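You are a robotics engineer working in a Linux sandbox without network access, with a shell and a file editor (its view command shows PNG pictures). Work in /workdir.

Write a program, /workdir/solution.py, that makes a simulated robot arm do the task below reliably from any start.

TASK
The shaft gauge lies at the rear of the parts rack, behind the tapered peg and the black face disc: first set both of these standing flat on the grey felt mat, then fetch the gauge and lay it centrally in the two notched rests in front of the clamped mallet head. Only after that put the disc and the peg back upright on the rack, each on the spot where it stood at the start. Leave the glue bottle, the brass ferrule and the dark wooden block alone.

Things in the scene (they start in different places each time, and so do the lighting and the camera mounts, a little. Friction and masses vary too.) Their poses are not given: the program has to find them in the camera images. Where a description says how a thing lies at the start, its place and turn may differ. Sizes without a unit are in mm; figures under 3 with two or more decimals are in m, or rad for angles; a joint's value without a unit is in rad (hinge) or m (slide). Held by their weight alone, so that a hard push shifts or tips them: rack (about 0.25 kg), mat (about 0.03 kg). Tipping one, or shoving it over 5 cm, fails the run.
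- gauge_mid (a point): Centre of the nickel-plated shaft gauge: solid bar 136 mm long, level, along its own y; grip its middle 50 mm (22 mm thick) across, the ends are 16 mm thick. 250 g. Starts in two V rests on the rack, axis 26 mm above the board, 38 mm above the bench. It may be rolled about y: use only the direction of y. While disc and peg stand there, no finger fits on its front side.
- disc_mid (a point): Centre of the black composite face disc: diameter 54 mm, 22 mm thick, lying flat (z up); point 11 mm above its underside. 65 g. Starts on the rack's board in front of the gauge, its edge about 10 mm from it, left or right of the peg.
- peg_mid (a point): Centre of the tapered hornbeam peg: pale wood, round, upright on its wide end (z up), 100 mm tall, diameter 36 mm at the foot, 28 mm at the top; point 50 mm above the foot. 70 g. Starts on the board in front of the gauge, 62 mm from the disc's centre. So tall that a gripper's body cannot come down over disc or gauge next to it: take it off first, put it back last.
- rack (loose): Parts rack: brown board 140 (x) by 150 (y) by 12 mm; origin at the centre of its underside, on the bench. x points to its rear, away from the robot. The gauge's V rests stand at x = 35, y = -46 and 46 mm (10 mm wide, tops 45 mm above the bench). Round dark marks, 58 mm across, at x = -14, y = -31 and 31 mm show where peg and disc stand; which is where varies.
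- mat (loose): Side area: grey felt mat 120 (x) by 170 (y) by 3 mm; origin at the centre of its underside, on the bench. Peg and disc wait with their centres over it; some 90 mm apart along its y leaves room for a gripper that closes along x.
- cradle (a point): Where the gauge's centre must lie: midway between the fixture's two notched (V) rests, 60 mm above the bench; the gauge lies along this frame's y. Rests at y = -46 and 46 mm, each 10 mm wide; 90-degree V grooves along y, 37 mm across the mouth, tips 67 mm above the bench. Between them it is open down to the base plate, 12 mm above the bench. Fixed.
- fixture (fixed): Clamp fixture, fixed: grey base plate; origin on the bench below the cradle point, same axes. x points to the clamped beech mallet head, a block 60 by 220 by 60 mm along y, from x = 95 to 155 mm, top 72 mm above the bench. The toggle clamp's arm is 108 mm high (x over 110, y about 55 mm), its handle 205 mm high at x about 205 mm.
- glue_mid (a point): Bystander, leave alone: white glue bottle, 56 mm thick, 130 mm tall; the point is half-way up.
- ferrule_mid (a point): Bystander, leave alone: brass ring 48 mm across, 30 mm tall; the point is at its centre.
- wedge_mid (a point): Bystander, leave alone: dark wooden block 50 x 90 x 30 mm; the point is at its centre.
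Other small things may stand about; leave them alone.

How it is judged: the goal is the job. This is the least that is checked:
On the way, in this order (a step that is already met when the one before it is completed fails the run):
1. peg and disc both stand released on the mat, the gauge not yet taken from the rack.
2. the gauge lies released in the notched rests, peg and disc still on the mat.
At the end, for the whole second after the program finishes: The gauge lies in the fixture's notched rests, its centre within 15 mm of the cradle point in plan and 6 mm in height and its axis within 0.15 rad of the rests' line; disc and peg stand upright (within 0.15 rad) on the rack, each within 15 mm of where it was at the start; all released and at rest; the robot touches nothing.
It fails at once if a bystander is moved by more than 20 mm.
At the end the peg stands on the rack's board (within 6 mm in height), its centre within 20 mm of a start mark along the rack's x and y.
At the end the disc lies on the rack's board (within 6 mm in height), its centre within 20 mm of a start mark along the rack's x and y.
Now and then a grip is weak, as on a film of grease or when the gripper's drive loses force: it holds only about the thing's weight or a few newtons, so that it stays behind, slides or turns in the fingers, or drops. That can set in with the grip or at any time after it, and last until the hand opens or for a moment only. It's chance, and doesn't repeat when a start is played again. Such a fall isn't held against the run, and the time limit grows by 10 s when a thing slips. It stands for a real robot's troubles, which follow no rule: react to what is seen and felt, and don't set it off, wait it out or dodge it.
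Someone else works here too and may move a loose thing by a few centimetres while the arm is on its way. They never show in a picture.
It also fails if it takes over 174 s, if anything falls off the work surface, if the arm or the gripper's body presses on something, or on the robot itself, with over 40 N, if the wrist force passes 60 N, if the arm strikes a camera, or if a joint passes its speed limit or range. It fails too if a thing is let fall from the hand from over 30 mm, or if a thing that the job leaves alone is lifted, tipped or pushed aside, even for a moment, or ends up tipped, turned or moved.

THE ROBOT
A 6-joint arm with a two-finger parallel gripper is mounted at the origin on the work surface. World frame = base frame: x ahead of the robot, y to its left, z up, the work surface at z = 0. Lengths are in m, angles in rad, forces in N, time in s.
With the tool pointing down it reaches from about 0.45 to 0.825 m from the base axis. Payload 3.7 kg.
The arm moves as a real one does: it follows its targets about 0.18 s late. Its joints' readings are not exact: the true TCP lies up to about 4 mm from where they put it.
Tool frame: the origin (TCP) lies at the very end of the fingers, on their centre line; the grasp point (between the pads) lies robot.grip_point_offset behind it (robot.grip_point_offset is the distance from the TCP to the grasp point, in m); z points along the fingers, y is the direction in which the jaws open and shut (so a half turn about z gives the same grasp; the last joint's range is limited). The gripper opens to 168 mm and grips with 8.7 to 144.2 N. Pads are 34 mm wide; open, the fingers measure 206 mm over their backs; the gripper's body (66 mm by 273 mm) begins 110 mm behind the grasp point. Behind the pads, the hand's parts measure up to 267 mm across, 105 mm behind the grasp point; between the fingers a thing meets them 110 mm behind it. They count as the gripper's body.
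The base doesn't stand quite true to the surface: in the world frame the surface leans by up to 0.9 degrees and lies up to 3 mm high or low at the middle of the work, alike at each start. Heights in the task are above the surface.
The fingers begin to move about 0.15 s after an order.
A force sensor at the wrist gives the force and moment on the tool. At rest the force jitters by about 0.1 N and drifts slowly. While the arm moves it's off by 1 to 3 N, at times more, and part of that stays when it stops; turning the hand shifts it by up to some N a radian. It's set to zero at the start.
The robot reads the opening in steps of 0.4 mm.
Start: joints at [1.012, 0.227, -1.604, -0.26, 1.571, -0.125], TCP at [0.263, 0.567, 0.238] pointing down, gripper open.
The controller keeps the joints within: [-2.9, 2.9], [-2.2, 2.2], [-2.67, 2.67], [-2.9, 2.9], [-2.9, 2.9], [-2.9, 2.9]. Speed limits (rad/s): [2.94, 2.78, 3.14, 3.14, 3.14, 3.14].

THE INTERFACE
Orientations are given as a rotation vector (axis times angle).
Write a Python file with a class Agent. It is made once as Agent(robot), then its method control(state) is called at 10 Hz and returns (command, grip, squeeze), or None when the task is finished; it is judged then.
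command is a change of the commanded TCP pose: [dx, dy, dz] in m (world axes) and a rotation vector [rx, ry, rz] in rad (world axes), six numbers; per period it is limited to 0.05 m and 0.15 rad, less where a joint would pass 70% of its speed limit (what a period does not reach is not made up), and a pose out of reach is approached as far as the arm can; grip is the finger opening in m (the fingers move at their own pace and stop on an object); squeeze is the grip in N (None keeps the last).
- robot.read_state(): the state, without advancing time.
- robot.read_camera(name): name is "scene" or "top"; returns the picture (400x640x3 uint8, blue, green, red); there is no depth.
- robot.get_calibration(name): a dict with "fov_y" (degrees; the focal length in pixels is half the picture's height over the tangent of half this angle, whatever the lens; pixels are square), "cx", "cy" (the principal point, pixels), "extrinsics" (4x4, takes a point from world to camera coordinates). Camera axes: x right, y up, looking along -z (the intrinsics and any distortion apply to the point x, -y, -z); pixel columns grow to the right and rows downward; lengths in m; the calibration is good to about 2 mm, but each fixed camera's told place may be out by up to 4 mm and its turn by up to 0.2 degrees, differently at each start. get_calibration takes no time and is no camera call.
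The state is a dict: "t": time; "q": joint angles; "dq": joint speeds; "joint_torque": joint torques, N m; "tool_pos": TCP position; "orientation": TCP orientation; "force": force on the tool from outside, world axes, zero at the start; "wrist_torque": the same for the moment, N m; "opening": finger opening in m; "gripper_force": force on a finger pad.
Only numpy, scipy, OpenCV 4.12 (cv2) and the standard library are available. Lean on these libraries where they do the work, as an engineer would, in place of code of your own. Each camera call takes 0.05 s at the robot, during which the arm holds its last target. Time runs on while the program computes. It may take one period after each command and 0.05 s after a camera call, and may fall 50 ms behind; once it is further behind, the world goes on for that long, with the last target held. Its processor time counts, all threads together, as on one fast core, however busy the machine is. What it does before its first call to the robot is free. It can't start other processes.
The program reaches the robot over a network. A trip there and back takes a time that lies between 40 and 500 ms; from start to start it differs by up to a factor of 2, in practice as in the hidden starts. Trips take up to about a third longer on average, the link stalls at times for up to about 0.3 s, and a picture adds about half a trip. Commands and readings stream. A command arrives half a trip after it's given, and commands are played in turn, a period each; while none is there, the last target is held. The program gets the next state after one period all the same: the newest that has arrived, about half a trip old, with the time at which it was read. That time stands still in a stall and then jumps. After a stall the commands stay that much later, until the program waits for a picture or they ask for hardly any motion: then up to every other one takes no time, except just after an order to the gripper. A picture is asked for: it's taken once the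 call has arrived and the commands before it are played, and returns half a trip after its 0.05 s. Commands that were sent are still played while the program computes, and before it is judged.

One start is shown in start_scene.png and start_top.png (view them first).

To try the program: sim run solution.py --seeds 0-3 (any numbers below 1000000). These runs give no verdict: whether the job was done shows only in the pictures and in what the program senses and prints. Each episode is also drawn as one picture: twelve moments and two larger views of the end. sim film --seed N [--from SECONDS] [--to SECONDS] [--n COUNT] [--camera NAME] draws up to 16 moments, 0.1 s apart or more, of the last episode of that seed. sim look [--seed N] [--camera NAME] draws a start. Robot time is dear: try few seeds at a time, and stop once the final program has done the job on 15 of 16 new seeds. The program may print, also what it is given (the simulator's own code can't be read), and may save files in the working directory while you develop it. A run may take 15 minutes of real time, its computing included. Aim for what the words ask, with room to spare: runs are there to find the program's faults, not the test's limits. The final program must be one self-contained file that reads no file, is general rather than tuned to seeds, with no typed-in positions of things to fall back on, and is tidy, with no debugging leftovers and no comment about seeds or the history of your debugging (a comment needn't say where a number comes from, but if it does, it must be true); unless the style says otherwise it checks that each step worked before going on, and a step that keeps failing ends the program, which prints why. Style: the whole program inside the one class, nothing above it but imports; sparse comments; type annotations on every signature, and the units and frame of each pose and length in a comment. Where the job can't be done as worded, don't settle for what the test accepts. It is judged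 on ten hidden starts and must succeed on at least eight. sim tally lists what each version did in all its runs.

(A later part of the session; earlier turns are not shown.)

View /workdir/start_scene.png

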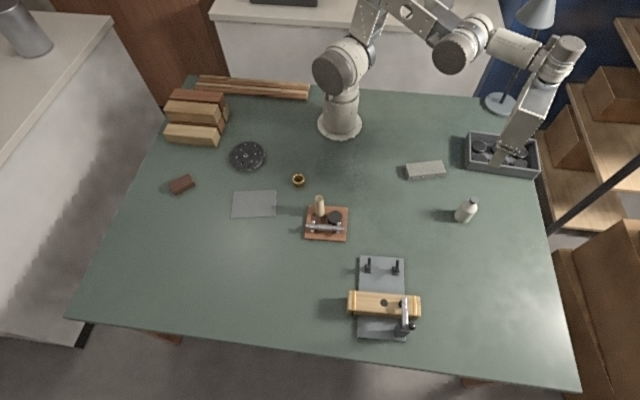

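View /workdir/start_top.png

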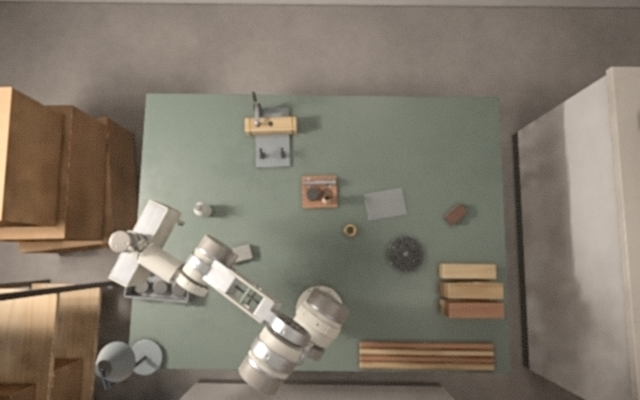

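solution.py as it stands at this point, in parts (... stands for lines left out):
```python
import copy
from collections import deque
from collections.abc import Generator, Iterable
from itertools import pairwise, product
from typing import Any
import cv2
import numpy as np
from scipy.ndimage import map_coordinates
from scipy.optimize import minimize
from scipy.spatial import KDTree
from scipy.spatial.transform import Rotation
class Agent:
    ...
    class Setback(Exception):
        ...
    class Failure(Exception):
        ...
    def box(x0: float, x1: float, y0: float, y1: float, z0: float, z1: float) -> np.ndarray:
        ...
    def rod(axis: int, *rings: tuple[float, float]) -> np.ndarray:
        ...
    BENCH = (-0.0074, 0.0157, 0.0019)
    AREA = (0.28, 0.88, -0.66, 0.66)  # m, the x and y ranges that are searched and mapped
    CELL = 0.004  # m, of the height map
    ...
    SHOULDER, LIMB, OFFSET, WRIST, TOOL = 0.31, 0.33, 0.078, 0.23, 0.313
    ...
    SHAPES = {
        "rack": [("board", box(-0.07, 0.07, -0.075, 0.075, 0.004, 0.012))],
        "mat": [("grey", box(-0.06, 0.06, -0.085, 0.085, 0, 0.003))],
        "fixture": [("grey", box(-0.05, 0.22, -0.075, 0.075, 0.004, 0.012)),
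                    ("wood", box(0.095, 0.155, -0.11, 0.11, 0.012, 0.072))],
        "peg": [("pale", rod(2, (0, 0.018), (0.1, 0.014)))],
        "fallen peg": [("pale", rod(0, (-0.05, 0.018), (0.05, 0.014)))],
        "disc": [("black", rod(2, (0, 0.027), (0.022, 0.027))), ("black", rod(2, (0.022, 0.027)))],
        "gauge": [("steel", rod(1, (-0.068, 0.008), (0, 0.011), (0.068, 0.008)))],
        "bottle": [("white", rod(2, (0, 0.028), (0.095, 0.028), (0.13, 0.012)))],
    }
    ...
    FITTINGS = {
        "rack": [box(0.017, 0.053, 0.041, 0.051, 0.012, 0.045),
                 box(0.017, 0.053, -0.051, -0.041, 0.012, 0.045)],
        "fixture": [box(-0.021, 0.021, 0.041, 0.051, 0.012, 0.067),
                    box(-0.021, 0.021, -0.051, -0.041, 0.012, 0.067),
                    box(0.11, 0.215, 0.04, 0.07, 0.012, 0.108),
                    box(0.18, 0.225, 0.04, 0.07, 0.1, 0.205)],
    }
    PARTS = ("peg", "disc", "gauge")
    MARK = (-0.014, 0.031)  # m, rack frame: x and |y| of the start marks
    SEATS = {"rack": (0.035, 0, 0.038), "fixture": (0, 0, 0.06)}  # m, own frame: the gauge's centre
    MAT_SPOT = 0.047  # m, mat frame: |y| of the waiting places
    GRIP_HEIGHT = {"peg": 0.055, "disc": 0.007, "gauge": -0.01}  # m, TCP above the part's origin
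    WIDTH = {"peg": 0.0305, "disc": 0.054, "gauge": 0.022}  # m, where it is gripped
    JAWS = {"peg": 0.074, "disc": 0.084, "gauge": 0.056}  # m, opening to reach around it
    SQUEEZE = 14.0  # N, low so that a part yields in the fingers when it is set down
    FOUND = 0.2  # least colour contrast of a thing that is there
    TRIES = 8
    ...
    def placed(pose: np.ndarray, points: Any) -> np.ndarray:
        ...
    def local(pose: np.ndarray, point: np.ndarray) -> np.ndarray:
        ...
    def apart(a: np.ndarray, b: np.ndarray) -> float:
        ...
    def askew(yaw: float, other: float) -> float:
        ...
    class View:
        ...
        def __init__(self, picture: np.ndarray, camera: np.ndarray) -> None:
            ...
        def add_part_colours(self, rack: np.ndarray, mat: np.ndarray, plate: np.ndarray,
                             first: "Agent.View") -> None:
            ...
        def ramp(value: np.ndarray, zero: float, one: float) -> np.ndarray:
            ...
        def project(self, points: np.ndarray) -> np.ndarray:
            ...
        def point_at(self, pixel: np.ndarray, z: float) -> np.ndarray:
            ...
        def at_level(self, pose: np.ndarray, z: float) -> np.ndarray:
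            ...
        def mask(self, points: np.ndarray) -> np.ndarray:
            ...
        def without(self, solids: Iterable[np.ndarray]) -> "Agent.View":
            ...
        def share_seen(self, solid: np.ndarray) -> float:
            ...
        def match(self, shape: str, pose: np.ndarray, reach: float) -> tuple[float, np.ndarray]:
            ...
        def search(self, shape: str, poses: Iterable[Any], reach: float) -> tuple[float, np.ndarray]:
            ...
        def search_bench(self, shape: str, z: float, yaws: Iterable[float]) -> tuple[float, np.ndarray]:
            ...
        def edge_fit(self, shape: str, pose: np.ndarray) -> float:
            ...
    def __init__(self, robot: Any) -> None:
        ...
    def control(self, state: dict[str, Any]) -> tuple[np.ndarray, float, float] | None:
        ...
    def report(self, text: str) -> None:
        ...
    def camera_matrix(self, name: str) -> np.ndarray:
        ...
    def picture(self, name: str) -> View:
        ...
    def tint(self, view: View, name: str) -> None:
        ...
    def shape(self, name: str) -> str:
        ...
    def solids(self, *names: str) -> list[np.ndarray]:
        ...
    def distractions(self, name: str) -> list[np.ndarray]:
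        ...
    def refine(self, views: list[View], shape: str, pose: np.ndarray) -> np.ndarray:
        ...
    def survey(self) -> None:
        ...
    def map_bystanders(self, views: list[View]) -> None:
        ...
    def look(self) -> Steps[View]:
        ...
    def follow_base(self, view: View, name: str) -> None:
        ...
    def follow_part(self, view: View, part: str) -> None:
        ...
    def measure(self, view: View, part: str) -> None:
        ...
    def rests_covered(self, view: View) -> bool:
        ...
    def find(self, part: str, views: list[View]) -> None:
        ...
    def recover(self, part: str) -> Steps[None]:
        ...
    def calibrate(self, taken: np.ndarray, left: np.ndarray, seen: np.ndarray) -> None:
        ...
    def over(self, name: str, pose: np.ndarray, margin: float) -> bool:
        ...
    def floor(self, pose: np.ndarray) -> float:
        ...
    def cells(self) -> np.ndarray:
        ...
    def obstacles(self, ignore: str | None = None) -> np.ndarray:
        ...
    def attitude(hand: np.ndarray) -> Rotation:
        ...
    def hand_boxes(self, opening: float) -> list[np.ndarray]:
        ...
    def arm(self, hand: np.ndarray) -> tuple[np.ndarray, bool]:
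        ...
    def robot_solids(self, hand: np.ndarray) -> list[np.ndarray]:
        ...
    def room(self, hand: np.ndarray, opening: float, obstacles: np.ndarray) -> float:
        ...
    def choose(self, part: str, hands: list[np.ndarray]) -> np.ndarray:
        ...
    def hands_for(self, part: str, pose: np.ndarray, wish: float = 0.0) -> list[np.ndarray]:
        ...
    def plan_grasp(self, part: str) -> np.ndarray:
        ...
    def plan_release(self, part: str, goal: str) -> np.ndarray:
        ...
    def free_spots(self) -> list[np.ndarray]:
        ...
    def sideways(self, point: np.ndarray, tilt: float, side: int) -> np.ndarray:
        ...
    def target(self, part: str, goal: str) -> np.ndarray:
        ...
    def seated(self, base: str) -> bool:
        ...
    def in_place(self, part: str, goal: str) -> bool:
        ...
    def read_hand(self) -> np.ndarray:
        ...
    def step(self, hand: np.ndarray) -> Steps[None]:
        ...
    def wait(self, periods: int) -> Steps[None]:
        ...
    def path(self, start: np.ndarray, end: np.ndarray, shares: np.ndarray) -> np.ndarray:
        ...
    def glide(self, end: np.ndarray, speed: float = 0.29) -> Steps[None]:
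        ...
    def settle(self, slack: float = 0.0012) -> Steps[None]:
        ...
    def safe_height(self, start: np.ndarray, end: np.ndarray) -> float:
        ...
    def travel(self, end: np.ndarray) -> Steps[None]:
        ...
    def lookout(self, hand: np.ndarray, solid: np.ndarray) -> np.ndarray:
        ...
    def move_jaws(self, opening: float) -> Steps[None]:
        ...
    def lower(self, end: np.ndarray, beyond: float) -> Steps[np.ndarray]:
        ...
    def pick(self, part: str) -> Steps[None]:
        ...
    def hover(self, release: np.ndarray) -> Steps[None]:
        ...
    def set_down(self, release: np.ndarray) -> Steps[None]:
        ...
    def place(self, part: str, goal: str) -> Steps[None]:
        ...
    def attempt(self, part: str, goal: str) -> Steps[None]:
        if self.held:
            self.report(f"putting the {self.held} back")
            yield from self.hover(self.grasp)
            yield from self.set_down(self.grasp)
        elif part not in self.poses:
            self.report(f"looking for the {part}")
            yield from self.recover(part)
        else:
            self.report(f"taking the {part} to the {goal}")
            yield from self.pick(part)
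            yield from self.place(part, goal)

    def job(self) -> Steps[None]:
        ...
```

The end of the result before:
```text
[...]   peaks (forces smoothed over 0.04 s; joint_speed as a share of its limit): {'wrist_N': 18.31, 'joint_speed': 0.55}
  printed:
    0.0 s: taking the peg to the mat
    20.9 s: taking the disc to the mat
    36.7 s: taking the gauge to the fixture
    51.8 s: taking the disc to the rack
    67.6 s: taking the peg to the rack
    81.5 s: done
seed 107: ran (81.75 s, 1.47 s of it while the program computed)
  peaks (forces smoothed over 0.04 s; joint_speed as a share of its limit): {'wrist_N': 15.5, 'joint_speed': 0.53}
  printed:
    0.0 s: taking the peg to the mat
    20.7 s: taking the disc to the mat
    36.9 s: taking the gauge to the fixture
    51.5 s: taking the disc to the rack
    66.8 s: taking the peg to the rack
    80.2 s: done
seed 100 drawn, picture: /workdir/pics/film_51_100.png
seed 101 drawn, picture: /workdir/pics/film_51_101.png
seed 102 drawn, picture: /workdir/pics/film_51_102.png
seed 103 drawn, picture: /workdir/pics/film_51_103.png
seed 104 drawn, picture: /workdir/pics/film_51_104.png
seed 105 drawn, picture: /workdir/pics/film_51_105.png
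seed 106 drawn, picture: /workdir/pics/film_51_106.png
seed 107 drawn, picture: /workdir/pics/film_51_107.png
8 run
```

```bash
cd /workdir; sim run solution.py --seeds 108-115 | grep -v "taking the"; for s in $(seq 100 115); do f=$(sim look --seed $s --camera scene | awk '{print $2}'); cp $f pics/start_$s.png; done
cat > cmp.py <<'E'
import cv2,glob,numpy as np,sys
def tiles(s):
    f=sorted(glob.glob(f'pics/film_*_{s}.png'))[-1];im=cv2.imread(f);end=im[675:,600:];st=cv2.imread(f'pics/start_{s}.png')
    # bring the end view onto the start picture
    o=cv2.SIFT_create();k1,d1=o.detectAndCompute(end,None);k2,d2=o.detectAndCompute(st,None)
    m=[a for a,b in cv2.BFMatcher().knnMatch(d1,d2,k=2) if a.distance<.75*b.distance]
    M,_=cv2.estimateAffine2D(np.float32([k1[x.queryIdx].pt for x in m]),np.float32([k2[x.trainIdx].pt for x in m]),ransacReprojThreshold=1)
    end=cv2.warpAffine(end,M,(640,400),flags=cv2.INTER_CUBIC)
    t=np.hstack([cv2.resize(x[150:340,160:500],None,fx=2.6,fy=2.6,interpolation=cv2.INTER_CUBIC) for x in(st,end)])
    return cv2.putText(t,str(s),(5,25),0,.9,(0,255,255),2)
for i in range(4): cv2.imwrite(f'c{i}.png',np.vstack([tiles(100+4*i+j) for j in range(4)]))
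E
python3 cmp.py
```

View /workdir/c0.png

View /workdir/c1.png

View /workdir/c2.png

View /workdir/c3.png

```text
seed 108: ran (83.91 s, 1.57 s of it while the program computed)
  peaks (forces smoothed over 0.04 s; joint_speed as a share of its limit): {'wrist_N': 19.53, 'joint_speed': 0.54}; upsets: ['mat was moved 27 mm at 12.1 s']
  printed:
    82.3 s: done
seed 109: ran (81.8 s, 1.53 s of it while the program computed)
  peaks (forces smoothed over 0.04 s; joint_speed as a share of its limit): {'wrist_N': 19.18, 'joint_speed': 0.57}
  printed:
    80.3 s: done
seed 110: ran (84.03 s, 1.44 s of it while the program computed)
  peaks (forces smoothed over 0.04 s; joint_speed as a share of its limit): {'wrist_N': 30.16, 'joint_speed': 0.58}
  printed:
    82.5 s: done
seed 111: ran (85.18 s, 1.48 s of it while the program computed)
  peaks (forces smoothed over 0.04 s; joint_speed as a share of its limit): {'wrist_N': 15.8, 'joint_speed': 0.56}
  printed:
    83.6 s: done
seed 112: ran (82.79 s, 1.53 s of it while the program computed)
  peaks (forces smoothed over 0.04 s; joint_speed as a share of its limit): {'wrist_N': 19.32, 'joint_speed': 0.48}
  printed:
    81.3 s: done
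seed 113: ran (95.38 s, 1.65 s of it while the program computed)
  peaks (forces smoothed over 0.04 s; joint_speed as a share of its limit): {'wrist_N': 22.98, 'joint_speed': 0.46}
  printed:
    42.0 s: the gauge slipped from the fingers
    42.9 s: looking for the gauge
    46.9 s: found the gauge at [ 0.616 -0.142  0.038  0.166]
    93.9 s: done
seed 114: ran (83.46 s, 1.29 s of it while the program computed)
  peaks (forces smoothed over 0.04 s; joint_speed as a share of its limit): {'wrist_N': 18.67, 'joint_speed': 0.51}
  printed:
    82.0 s: done
seed 115: ran (86.7 s, 1.43 s of it while the program computed)
  peaks (forces smoothed over 0.04 s; joint_speed as a share of its limit): {'wrist_N': 15.02, 'joint_speed': 0.58}
  printed:
    85.2 s: done
seed 108 drawn, picture: /workdir/pics/film_59_108.png
seed 109 drawn, picture: /workdir/pics/film_59_109.png
seed 110 drawn, picture: /workdir/pics/film_59_110.png
seed 111 drawn, picture: /workdir/pics/film_59_111.png
seed 112 drawn, picture: /workdir/pics/film_59_112.png
seed 113 drawn, picture: /workdir/pics/film_59_113.png
seed 114 drawn, picture: /workdir/pics/film_59_114.png
seed 115 drawn, picture: /workdir/pics/film_59_115.png
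8 run
```

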